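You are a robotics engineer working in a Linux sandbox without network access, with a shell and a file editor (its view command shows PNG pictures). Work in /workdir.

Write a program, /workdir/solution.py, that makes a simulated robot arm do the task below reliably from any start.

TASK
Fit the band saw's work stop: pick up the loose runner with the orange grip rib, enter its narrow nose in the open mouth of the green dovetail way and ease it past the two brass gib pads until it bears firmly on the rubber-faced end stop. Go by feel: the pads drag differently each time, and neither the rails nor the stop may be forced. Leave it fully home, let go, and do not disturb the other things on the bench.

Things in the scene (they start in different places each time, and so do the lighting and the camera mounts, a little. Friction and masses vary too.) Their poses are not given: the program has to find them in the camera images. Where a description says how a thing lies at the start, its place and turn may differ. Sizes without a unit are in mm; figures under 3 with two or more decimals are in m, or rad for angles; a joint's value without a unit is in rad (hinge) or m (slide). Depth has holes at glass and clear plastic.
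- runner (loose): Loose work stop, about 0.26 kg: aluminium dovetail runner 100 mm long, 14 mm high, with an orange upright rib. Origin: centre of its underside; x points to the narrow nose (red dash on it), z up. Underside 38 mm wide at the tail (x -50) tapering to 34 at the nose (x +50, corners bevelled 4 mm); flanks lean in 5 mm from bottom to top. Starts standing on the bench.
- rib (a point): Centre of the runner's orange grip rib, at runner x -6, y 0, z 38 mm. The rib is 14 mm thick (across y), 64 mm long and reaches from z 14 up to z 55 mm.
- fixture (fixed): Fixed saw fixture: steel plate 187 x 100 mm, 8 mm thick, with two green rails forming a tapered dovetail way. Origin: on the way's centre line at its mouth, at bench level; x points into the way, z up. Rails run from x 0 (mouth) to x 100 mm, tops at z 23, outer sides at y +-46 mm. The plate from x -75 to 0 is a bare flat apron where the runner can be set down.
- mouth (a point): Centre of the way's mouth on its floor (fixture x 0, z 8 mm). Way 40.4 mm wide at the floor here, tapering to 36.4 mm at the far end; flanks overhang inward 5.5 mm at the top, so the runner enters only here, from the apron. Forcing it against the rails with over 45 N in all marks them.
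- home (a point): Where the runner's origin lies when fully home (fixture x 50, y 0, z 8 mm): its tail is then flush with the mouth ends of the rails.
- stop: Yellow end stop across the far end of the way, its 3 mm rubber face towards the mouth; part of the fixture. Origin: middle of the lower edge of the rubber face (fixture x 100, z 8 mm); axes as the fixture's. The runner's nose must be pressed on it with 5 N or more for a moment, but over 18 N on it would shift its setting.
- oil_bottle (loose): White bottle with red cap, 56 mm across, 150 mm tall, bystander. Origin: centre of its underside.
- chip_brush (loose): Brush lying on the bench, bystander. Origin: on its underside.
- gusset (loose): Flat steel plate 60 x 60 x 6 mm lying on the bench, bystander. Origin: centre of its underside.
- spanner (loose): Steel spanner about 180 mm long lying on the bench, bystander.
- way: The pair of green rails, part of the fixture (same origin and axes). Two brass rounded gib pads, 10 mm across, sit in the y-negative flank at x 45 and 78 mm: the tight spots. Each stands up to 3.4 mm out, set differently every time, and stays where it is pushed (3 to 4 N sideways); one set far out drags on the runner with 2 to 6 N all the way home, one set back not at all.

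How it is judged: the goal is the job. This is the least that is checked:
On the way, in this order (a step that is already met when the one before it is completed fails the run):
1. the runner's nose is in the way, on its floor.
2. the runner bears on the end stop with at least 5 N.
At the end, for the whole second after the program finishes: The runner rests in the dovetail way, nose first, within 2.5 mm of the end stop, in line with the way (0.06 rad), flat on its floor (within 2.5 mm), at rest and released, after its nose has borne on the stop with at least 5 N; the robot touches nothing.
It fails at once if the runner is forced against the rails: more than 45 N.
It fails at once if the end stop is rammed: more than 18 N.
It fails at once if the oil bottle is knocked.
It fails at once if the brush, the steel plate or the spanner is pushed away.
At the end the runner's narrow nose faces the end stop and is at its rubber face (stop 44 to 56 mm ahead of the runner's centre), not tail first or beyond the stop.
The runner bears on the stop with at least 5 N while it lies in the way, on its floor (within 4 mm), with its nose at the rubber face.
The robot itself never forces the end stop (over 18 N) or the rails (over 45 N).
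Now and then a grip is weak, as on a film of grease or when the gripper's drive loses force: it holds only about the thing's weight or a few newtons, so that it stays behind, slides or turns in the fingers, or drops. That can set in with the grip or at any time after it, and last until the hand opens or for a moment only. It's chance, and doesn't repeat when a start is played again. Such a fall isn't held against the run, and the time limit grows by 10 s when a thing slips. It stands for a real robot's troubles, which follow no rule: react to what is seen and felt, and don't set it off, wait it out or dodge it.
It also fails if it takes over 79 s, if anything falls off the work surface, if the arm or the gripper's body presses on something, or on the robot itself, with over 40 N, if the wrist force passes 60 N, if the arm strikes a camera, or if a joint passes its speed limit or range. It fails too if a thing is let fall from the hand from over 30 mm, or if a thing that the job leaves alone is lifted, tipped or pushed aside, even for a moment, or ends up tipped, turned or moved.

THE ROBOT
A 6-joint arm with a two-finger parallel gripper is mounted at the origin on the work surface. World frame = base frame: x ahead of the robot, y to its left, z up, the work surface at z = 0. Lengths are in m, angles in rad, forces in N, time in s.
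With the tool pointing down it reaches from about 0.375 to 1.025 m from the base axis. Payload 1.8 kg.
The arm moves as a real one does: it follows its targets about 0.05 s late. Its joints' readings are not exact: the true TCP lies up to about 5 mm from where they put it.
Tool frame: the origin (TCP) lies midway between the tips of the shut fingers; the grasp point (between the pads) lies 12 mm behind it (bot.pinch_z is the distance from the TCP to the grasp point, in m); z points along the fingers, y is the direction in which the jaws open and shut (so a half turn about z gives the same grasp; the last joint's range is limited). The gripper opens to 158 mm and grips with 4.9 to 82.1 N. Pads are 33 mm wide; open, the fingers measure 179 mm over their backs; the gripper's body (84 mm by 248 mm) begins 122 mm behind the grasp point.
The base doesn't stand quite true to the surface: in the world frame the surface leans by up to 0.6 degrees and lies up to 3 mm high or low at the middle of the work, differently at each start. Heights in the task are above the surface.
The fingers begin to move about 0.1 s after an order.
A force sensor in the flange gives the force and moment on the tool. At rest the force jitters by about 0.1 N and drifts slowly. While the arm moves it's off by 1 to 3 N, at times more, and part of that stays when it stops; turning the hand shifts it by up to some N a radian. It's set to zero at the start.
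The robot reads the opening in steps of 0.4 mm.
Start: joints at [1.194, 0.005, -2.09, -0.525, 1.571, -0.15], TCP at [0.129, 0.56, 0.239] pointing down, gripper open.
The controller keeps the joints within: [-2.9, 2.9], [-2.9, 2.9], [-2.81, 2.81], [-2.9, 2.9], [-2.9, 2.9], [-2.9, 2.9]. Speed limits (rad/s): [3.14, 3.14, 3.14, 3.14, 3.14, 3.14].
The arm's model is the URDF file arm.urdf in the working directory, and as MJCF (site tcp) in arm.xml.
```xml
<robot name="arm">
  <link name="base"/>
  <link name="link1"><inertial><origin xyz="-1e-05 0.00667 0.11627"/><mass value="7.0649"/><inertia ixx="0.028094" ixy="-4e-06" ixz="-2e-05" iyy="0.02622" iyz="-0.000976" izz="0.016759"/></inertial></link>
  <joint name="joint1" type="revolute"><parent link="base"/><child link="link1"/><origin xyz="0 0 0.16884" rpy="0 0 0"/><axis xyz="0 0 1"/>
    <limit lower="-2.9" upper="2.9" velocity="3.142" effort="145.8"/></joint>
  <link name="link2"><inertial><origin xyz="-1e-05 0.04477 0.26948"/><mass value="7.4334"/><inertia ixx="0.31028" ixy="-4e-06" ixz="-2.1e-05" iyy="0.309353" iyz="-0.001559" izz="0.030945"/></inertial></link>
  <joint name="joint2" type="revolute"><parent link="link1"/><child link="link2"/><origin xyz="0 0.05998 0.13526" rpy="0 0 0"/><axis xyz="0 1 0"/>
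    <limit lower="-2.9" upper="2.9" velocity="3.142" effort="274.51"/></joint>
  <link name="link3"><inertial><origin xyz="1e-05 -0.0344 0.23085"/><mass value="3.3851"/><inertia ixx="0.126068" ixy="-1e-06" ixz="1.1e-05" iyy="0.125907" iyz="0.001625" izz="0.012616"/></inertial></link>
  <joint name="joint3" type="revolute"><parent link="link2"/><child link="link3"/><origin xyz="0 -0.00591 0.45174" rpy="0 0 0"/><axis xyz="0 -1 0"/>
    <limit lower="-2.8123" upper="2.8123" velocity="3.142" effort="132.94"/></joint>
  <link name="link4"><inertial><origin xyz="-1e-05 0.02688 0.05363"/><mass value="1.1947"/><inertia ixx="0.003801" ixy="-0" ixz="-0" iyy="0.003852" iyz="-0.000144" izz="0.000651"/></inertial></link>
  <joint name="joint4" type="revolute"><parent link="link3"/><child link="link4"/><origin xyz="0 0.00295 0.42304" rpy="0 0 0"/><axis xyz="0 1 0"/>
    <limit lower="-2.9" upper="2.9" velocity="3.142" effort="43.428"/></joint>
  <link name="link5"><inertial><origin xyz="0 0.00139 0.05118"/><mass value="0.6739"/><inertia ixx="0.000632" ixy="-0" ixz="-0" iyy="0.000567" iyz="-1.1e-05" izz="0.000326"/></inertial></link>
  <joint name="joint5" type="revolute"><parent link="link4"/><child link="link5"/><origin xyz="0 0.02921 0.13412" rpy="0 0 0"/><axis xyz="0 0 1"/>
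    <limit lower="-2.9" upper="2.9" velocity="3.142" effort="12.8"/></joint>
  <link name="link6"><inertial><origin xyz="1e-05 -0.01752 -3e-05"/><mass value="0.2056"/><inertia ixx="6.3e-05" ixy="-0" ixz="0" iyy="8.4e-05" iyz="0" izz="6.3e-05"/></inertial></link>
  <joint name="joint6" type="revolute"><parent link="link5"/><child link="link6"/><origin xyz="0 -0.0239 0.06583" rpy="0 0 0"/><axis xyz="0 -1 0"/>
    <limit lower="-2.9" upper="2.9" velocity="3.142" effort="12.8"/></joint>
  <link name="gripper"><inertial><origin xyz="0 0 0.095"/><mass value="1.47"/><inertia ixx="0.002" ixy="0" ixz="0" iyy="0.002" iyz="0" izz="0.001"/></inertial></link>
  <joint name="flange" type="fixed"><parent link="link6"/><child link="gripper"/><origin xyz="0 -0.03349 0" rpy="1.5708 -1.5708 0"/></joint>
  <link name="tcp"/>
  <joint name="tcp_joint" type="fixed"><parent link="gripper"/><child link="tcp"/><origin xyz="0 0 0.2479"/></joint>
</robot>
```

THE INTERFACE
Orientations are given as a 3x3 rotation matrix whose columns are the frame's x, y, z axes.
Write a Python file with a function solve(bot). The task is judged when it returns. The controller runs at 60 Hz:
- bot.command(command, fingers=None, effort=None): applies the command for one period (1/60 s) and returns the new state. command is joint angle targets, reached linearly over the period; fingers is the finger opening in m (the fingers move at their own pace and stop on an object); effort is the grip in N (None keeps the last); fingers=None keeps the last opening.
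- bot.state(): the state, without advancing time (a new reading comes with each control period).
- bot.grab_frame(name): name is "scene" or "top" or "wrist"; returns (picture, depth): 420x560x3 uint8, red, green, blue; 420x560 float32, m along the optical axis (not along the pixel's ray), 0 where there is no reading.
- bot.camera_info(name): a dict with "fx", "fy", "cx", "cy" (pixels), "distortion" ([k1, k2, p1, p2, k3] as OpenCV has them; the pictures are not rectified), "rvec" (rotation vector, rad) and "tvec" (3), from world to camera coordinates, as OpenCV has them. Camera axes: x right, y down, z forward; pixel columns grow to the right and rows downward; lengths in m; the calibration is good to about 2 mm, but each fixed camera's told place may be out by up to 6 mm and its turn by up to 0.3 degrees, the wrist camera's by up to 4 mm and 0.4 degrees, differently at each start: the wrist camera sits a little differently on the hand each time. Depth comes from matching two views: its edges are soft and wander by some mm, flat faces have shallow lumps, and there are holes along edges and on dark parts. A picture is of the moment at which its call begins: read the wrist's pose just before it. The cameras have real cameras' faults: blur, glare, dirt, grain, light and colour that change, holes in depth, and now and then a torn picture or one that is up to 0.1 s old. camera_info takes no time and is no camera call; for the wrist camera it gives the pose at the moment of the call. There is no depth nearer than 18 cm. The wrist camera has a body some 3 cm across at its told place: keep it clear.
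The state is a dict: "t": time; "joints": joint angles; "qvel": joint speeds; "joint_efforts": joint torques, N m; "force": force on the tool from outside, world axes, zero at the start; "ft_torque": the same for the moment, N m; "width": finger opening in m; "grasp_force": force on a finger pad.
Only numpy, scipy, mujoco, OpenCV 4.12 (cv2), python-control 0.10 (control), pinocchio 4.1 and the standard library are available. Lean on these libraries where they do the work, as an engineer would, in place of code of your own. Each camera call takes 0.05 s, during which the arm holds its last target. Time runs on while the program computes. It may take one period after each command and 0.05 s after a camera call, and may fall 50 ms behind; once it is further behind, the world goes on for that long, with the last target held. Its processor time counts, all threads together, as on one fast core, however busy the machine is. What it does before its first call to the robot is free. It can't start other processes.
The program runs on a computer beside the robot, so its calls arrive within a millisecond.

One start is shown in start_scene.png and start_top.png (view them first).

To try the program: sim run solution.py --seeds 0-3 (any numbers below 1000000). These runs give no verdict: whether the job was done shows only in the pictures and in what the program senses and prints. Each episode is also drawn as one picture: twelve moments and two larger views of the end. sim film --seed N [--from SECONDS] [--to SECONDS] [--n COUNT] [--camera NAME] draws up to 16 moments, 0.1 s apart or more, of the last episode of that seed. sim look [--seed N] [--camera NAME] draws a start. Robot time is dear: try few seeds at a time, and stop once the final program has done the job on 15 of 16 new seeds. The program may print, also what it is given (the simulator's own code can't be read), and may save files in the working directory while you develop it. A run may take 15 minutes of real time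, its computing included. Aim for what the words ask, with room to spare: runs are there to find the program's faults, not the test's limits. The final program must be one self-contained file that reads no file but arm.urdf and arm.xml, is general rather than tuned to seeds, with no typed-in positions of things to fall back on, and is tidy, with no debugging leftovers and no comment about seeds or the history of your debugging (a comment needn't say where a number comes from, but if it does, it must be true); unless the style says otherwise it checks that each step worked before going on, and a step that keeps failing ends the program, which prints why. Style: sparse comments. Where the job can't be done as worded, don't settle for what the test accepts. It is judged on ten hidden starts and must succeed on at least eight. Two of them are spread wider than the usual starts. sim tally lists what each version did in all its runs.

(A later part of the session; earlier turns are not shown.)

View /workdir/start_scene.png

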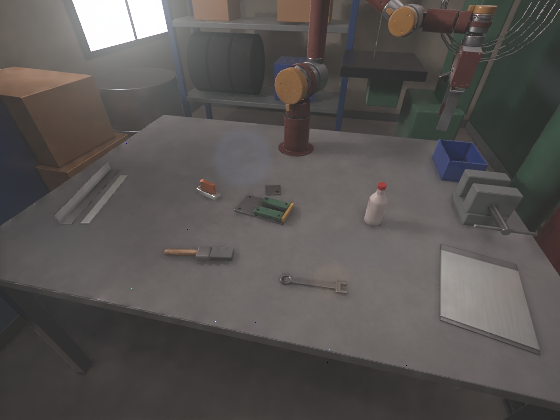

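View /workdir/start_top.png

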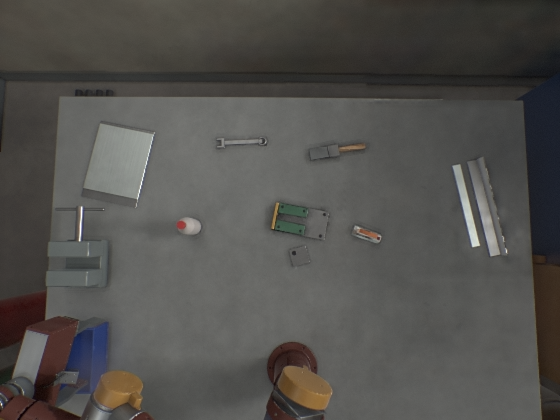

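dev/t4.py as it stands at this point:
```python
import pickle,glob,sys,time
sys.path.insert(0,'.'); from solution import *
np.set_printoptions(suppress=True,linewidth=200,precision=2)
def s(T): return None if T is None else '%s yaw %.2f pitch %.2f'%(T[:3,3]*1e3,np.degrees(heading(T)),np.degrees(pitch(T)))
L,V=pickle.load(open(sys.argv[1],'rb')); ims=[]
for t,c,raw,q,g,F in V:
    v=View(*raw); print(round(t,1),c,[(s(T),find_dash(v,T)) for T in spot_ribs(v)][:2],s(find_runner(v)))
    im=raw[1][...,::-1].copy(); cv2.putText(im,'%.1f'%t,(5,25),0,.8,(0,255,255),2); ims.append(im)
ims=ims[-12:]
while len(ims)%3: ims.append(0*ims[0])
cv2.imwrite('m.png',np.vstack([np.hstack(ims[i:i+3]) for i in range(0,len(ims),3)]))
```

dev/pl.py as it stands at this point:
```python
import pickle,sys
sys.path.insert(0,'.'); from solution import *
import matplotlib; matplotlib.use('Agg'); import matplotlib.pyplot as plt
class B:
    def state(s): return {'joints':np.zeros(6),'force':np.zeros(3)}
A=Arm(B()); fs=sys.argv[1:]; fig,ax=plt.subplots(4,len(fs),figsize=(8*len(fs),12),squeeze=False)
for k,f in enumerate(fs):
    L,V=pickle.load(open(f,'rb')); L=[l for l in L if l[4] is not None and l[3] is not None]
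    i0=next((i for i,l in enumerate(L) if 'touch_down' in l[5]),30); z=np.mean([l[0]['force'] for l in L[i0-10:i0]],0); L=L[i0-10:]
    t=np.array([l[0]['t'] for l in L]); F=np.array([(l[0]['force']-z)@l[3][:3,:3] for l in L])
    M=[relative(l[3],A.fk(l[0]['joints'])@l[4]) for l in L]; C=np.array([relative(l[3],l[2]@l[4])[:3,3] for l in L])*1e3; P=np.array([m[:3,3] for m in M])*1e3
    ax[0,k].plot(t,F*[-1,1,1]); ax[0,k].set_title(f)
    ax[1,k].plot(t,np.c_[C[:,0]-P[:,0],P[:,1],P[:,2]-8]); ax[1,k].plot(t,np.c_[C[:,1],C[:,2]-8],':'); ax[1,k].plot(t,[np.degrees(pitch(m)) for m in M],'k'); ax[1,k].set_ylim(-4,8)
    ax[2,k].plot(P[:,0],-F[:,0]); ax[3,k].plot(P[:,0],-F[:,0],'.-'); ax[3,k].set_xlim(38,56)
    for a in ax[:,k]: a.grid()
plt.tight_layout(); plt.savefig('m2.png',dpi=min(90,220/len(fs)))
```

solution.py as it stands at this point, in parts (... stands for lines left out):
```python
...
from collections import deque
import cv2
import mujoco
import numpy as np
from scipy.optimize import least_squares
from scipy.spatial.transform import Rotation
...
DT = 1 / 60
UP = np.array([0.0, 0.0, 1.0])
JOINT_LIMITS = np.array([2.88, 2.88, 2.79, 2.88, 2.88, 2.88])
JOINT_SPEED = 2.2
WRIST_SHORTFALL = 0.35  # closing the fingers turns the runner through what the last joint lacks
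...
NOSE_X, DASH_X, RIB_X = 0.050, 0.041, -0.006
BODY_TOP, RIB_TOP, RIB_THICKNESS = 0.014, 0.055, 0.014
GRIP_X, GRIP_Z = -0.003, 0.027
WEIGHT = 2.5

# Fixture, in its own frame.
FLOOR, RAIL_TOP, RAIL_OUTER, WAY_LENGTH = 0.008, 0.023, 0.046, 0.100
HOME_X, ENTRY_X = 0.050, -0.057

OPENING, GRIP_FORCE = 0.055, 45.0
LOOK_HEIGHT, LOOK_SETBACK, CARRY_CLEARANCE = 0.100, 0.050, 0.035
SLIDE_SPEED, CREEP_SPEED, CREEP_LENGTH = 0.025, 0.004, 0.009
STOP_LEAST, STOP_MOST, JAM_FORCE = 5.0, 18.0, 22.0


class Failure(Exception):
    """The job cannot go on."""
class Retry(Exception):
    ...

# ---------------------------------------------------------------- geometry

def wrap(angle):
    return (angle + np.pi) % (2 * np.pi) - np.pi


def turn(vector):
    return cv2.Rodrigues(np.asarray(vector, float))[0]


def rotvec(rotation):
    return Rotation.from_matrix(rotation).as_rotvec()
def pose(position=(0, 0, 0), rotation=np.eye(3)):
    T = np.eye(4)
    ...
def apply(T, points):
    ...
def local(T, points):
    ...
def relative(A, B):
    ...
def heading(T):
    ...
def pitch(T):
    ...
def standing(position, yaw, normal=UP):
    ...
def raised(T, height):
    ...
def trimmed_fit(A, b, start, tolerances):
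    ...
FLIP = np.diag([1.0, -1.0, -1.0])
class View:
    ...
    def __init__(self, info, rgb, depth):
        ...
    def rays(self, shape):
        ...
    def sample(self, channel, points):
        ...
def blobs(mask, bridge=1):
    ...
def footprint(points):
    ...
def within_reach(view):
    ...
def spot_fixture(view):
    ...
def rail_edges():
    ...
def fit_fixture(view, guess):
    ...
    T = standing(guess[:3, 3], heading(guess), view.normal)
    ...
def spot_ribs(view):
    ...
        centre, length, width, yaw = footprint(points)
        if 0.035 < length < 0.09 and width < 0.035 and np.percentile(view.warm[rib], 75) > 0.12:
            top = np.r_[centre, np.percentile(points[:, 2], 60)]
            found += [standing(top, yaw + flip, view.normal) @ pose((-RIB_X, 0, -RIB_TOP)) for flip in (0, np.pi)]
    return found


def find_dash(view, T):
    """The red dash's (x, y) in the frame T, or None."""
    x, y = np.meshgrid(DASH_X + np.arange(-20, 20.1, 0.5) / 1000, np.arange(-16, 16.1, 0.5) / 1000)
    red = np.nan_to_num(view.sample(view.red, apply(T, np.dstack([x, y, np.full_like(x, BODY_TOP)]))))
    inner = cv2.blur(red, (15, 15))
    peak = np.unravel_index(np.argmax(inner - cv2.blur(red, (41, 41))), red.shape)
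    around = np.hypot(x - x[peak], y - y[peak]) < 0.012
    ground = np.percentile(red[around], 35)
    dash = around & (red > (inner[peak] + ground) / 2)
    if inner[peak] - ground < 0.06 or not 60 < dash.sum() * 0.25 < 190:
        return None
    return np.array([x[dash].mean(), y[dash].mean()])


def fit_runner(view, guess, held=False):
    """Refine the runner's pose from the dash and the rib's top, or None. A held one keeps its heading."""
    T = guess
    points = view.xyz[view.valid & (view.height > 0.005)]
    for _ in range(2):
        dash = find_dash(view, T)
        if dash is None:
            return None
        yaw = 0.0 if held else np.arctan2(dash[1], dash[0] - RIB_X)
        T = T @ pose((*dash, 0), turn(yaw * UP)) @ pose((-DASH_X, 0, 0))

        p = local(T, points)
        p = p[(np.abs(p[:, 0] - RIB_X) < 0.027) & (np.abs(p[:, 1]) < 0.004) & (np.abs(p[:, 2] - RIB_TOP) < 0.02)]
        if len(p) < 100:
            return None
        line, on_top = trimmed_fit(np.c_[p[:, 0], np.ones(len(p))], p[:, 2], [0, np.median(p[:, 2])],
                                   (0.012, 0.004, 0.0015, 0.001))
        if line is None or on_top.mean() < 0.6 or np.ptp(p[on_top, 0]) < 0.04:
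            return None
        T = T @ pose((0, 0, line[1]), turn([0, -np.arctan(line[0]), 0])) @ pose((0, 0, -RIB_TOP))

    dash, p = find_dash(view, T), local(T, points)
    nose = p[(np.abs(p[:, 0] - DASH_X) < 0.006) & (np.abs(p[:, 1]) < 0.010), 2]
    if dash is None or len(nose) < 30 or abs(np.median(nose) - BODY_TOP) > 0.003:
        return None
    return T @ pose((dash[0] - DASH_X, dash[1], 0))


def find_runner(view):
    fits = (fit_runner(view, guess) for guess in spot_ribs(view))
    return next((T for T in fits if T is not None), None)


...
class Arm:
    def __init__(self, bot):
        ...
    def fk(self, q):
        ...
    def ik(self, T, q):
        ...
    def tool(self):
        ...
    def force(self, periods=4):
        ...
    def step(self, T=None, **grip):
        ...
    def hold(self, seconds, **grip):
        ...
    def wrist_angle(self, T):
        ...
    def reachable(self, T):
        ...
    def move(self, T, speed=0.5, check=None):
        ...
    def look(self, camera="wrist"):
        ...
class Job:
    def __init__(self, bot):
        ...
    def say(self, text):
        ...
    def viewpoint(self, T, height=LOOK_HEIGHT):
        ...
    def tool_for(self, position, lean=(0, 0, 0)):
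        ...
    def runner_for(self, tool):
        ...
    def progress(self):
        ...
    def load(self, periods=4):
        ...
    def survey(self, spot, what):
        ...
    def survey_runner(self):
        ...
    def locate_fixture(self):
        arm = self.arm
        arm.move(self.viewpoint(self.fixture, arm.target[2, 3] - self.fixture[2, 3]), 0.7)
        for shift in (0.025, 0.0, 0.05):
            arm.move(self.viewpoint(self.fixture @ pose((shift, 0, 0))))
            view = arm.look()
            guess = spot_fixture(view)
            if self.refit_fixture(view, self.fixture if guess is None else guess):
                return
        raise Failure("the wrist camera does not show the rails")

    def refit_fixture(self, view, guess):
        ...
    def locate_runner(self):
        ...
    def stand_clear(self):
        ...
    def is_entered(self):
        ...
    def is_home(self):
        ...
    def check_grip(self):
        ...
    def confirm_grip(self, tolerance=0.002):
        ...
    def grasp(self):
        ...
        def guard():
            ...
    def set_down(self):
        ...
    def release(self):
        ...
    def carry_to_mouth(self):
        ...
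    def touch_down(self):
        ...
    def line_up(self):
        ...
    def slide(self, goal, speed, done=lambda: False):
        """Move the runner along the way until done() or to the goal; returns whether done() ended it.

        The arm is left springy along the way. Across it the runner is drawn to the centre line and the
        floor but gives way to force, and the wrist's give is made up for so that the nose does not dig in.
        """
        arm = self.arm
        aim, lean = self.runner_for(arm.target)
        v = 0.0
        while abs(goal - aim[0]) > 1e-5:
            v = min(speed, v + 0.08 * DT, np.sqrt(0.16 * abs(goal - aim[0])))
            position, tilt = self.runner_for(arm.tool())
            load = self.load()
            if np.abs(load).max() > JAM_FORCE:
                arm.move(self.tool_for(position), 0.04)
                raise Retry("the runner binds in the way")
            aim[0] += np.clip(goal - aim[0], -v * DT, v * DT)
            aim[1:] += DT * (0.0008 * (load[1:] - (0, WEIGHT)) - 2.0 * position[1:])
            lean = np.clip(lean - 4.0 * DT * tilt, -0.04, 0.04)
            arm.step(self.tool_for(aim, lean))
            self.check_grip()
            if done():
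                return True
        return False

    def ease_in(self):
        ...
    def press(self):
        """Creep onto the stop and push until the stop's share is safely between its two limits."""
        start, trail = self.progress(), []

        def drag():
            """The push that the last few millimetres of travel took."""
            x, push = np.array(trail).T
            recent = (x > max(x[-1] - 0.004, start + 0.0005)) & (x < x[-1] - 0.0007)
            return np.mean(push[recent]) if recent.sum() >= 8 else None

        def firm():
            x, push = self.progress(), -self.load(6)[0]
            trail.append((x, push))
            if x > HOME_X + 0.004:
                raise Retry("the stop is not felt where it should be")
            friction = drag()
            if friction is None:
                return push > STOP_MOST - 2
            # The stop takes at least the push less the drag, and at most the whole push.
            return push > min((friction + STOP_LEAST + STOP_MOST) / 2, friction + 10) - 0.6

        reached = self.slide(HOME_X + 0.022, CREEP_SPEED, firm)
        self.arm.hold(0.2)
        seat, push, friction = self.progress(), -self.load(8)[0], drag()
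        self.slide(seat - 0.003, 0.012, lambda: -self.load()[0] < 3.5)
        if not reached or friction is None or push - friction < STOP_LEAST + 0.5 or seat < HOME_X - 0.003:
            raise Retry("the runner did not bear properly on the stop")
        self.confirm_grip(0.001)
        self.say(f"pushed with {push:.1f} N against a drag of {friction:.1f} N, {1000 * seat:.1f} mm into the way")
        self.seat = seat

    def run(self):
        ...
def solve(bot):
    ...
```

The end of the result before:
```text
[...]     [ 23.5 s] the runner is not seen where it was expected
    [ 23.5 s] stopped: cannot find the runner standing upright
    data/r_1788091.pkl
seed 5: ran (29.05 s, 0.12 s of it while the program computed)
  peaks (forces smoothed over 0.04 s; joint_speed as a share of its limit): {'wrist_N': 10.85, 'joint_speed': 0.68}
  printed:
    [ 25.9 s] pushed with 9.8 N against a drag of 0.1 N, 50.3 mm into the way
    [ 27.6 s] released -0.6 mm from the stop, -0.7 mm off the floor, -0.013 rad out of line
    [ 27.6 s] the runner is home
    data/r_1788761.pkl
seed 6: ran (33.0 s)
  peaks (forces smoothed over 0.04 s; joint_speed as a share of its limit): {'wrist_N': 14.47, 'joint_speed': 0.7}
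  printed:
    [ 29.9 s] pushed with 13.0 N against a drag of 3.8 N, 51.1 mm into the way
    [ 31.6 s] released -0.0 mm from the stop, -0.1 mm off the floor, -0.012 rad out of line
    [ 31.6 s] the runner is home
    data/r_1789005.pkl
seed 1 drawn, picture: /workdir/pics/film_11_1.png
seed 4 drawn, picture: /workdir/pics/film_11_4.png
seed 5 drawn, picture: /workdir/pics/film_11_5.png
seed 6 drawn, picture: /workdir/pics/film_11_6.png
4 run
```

```bash
cd /workdir; python3 dev/t4.py data/r_1788091.pkl | cut -c1-400;python3 dev/t4.py data/r_1789189.pkl | head -6| cut -c1-400; python3 dev/pl.py data/r_1789189.pkl data/r_1788761.pkl data/r_1789005.pkl
cat > dev/t6.py <<'E'
import pickle,glob,sys,time
sys.path.insert(0,'.'); from solution import *
rows=[]
for f,i in [('data/r_1788091.pkl',3),('data/r_1788091.pkl',4),('data/r_1756444.pkl',-1),('data/r_1756444.pkl',-2)]:
    L,V=pickle.load(open(f,'rb')); v=View(*V[i][2]); T=(spot_ribs(v) or [None])[0]
    if T is None: print('none'); continue
    x,y=np.meshgrid(np.arange(-80,70,.3)/1e3,np.arange(-30,30,.3)/1e3); P=apply(T,np.dstack([x,y,0*x+BODY_TOP]))
    cm=lambda a,lo,hi:cv2.applyColorMap(np.clip((np.nan_to_num(a)-lo)/(hi-lo)*255,0,255).astype(np.uint8),cv2.COLORMAP_JET)
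    rows.append(np.hstack([v.sample(V[i][2][1].astype(np.float32),P)[...,::-1].astype(np.uint8),cm(v.sample(v.red,P),-.1,.5),cm(v.sample(v.height.astype(np.float32),P),0,.06)]))
cv2.imwrite('m3.png',np.vstack(rows))
E
python3 dev/t6.py;python3 dev/t4.py data/r_1788091.pkl >/dev/null
```

View /workdir/m3.png

View /workdir/m.png

View /workdir/m2.png

```text
0.2 top [('[ 553.19 -306.86   -8.29] yaw 42.70 pitch 0.38', None), ('[ 544.37 -314.99   -8.21] yaw -137.30 pitch -0.38', array([ 0.04, -0.  ]))] None
0.7 top [('[ 552.59 -305.32   -8.5 ] yaw 45.43 pitch 0.39', None), ('[ 544.17 -313.87   -8.42] yaw -134.57 pitch -0.39', array([ 0.04, -0.  ]))] None
4.0 wrist [] None
6.3 wrist [('[ 553.63 -303.45   -2.33] yaw 42.43 pitch 0.18', array([ 0.03, -0.  ])), ('[ 544.78 -311.54   -2.3 ] yaw -137.57 pitch -0.18', array([ 0.04, -0.  ]))] None
7.2 wrist [('[ 554.64 -304.01   -1.85] yaw 43.84 pitch 0.17', array([ 0.02, -0.  ])), ('[ 545.99 -312.33   -1.82] yaw -136.16 pitch -0.17', array([ 0.04, -0.  ]))] None
9.8 top [('[ 551.26 -306.46   -9.24] yaw 46.04 pitch 0.38', None), ('[ 542.93 -315.1    -9.16] yaw -133.96 pitch -0.38', array([ 0.04, -0.  ]))] None
12.0 wrist [('[ 553.85 -303.5    -2.32] yaw 42.57 pitch 0.20', array([ 0.03, -0.  ])), ('[ 545.02 -311.62   -2.28] yaw -137.43 pitch -0.20', array([ 0.04, -0.  ]))] None
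12.9 wrist [('[ 553.91 -302.94   -2.45] yaw 43.56 pitch 0.18', array([ 0.02, -0.  ])), ('[ 545.21 -311.21   -2.41] yaw -136.44 pitch -0.18', array([ 0.04, -0.  ]))] None
15.5 top [('[ 552.82 -306.59   -9.23] yaw 41.82 pitch 0.40', None), ('[ 543.88 -314.59   -9.14] yaw -138.18 pitch -0.40', array([0.04, 0.  ]))] None
17.7 wrist [('[ 553.64 -303.44   -2.34] yaw 42.34 pitch 0.20', array([ 0.03, -0.  ])), ('[ 544.77 -311.53   -2.3 ] yaw -137.66 pitch -0.20', array([ 0.04, -0.  ]))] None
18.6 wrist [('[ 553.71 -303.52   -2.55] yaw 43.11 pitch 0.18', array([ 0.03, -0.  ])), ('[ 544.95 -311.72   -2.51] yaw -136.89 pitch -0.18', array([ 0.04, -0.  ]))] None
21.3 top [('[ 551.77 -306.     -9.43] yaw 44.90 pitch 0.40', None), ('[ 543.27 -314.47   -9.34] yaw -135.10 pitch -0.40', array([ 0.04, -0.  ]))] None
23.5 wrist [('[ 553.67 -303.53   -2.34] yaw 42.77 pitch 0.20', array([ 0.03, -0.  ])), ('[ 544.86 -311.68   -2.29] yaw -137.23 pitch -0.20', array([ 0.04, -0.  ]))] None
0.2 top [('[ 394.84 -215.06  -12.72] yaw 176.43 pitch -0.60', array([0.04, 0.01])), ('[ 406.82 -215.81  -12.84] yaw -3.57 pitch 0.60', None)] None
0.9 top [('[ 395.   -214.56  -13.61] yaw 179.59 pitch -0.60', array([0.04, 0.  ])), ('[ 407.   -214.65  -13.74] yaw -0.41 pitch 0.60', None)] None
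4.1 wrist [] None
6.6 wrist [('[ 406.31 -223.52   -0.31] yaw 3.25 pitch 0.55', None), ('[ 394.33 -224.2    -0.19] yaw -176.75 pitch -0.55', array([ 0.04, -0.  ]))] [ 393.3  -224.08    0.02] yaw -177.81 pitch -0.82
11.3 wrist [('[ 412.35 -223.21   -0.61] yaw 2.43 pitch 0.48', None), ('[ 400.36 -223.72   -0.5 ] yaw -177.57 pitch -0.48', array([ 0.04, -0.  ]))] [ 398.69 -223.75   -0.37] yaw -177.70 pitch -0.51
13.3 wrist [('[ 414.24 -226.44   -0.01] yaw 1.11 pitch 0.45', None), ('[ 402.25 -226.67    0.08] yaw -178.89 pitch -0.45', array([0.04, 0.  ]))] [ 398.37 -226.94   -0.12] yaw -177.77 pitch -0.63
```

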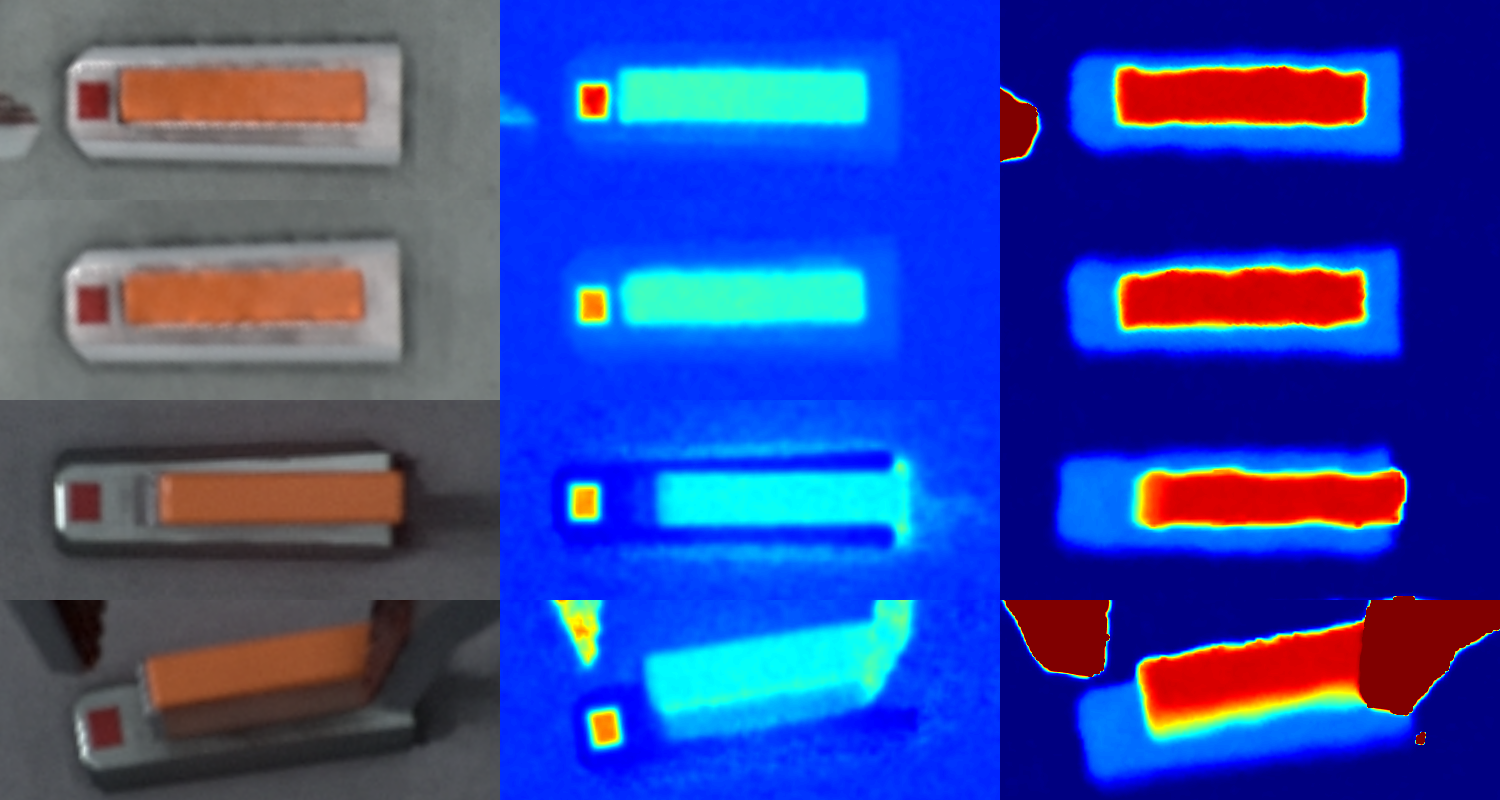

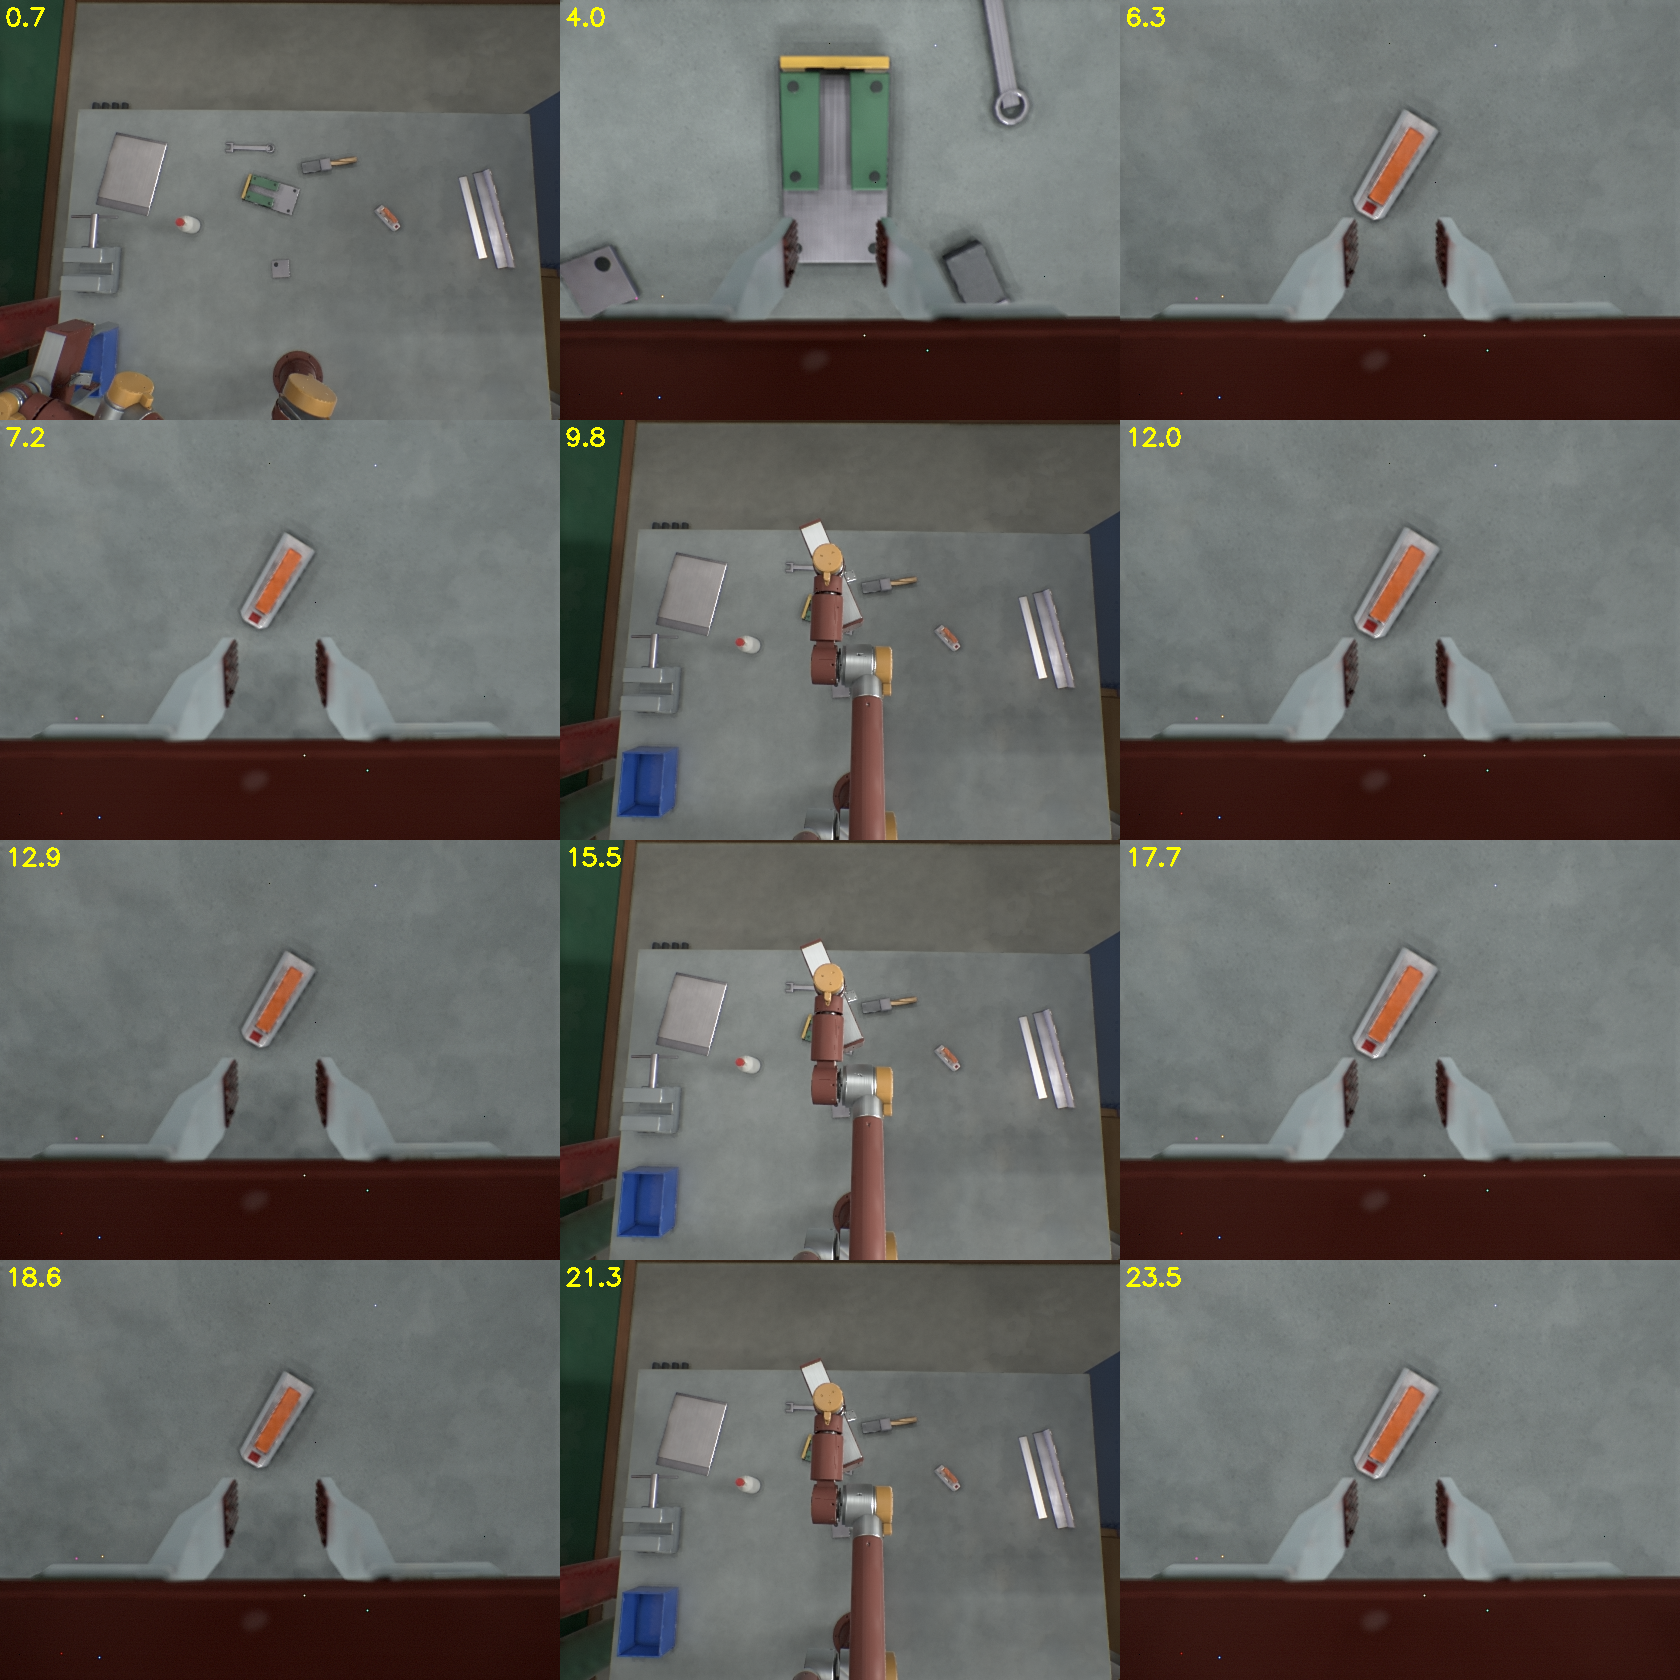

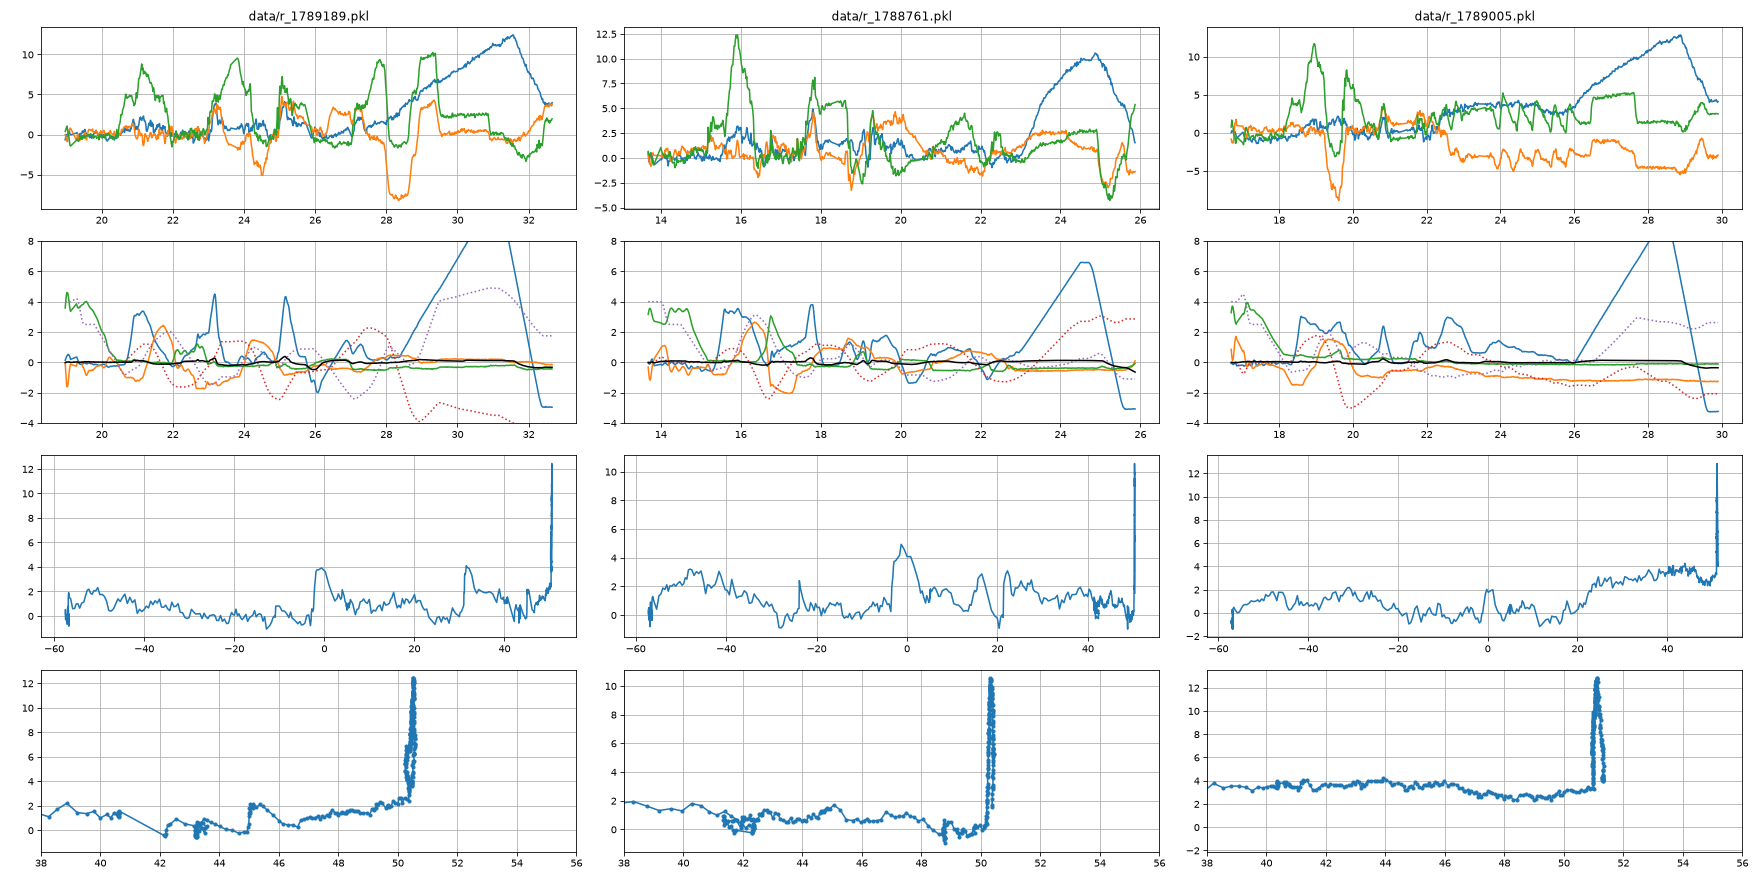

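```bash
cd /workdir; cat > dev/ed.py <<'E'
s=open('solution.py').read()
def rep(a,b):
    global s
    assert s.count(a)==1,a
    s=s.replace(a,b)
def between(a,b,new):
    global s
    i=s.index(a); j=s.index(b,i); s=s[:i]+new+s[j:]
def save(): open('solution.py','w').write(s)
E
python3 - <<'E'
exec(open('dev/ed.py').read())
between("def find_dash","def fit_runner",'''def find_dash(view, T):
    """The red dash's (x, y) in the frame T, or None."""
    cell = 0.0005
    x, y = np.meshgrid(DASH_X + cell * np.arange(-40, 41), cell * np.arange(-32, 33))
    patch = apply(T, np.dstack([x, y, np.full_like(x, BODY_TOP)]))
    red = np.nan_to_num(view.sample(view.red, patch))

    # The rib and the finger pads are reddish too, but they stand higher.
    seen = view.sample(np.where(view.valid, view.xyz[..., 2], -0.05).astype(np.float32), patch)
    higher = cv2.dilate((seen - patch[..., 2] > 0.02).astype(np.uint8), np.ones((7, 7))) > 0
    if higher.all():
        return None
    red[higher] = np.median(red[~higher])

    inner = cv2.blur(red, (15, 15))
    peak = np.unravel_index(np.argmax(inner - cv2.blur(red, (41, 41))), red.shape)
    around = np.hypot(x - x[peak], y - y[peak]) < 0.012
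    ground = np.percentile(red[around], 35)
    dash = next(iter(blobs(around & (red > (inner[peak] + ground) / 2))), None)
    if dash is None or inner[peak] - ground < 0.06:
        return None
    _, length, width, _ = footprint(np.c_[x[dash], y[dash]])
    if not (0.006 < width and length < 0.015 and dash.sum() * cell**2 > 50e-6):
        return None
    return np.array([x[dash].mean(), y[dash].mean()])


''')
rep("""    fits = (fit_runner(view, guess) for guess in spot_ribs(view))
    return next((T for T in fits if T is not None), None)
""","""    for guess in spot_ribs(view):
        T = fit_runner(view, guess)
        if T is not None and np.linalg.norm(T[:3, 3] - guess[:3, 3]) < 0.010:
            return T
    return None
""")
rep("0.100, 0.050, 0.035","0.100, 0.060, 0.035")
rep("for shift in (0.025, 0.0, 0.05)","for shift in (0.035, 0.01, 0.06)")
rep("""            aim[1:] += DT * (0.0008 * (load[1:] - (0, WEIGHT)) - 2.0 * position[1:])
            lean = np.clip(lean - 4.0 * DT * tilt, -0.04, 0.04)
""","""            aim[1:] += DT * (0.0004 * excess(load[1:] - (0, WEIGHT), 1.5) - 1.0 * excess(position[1:], 0.0006))
            lean = np.clip(lean - 3.0 * DT * excess(tilt, 0.001), -0.05, 0.05)
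""")
rep('''def turn(vector)''','''def excess(value, band):
    return value - np.clip(value, -band, band)


def turn(vector)''')
rep("HOME_X + 0.022","HOME_X + 0.030")
save()
E
cat > dev/t7.py <<'E'
import pickle,glob,sys,time
sys.path.insert(0,'.'); from solution import *
class B:
    def state(s): return {'joints':np.zeros(6),'force':np.zeros(3)}
A=Arm(B())
for f in sorted(glob.glob('data/r_*')):
  L,V=pickle.load(open(f,'rb')); out=[]
  for t,c,raw,q,g,F in V[3:]:
    if c!='wrist': continue
    v=View(*raw)
    if g is None:
        fits=[fit_runner(v,T) for T in spot_ribs(v)]; r=find_runner(v)
        out.append('F%d/%d:%s'%(sum(x is not None for x in fits),len(fits),None if r is None else round(np.degrees(heading(r)),1)))
    else:
        r=fit_runner(v,A.fk(q)@g,True); out.append('h:%s'%(None if r is None else round(1e3*np.linalg.norm(relative(A.fk(q)@g,r)[:3,3]),1)))
  print(f,*out)
E
python3 dev/t7.py
```

```text
data/r_1756444.pkl F0/0:None F0/0:None F1/2:-178.9 F1/2:-177.3
data/r_1758310.pkl F1/2:124.1 F1/2:126.4 h:1.2 h:0.1 h:0.2 h:0.2 h:0.1 h:0.1 h:0.0 h:0.1 F1/2:73.0
data/r_1758390.pkl F1/2:115.6 F1/2:116.5 h:1.3 h:0.1 h:0.1 h:0.1 h:0.0 h:0.1 h:0.0 h:0.1 F1/2:93.2
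data/r_1788091.pkl F0/2:None F0/2:None F0/2:None F0/2:None F0/2:None F0/2:None F0/2:None
data/r_1788761.pkl F1/2:34.2 F1/2:33.6 h:0.9 h:0.1 h:0.4 h:0.0 h:0.1 h:0.1 h:0.1 F1/2:80.8
data/r_1789005.pkl F1/2:-143.6 F1/2:-143.7 h:1.5 h:0.2 h:0.1 h:0.1 h:0.2 h:0.4 h:0.4 F1/2:84.7
data/r_1789189.pkl F1/2:-177.8 F1/2:-177.7 h:3.5 h:0.0 h:0.2 h:0.2 h:0.2 h:0.2 h:0.2 F1/2:108.4
```

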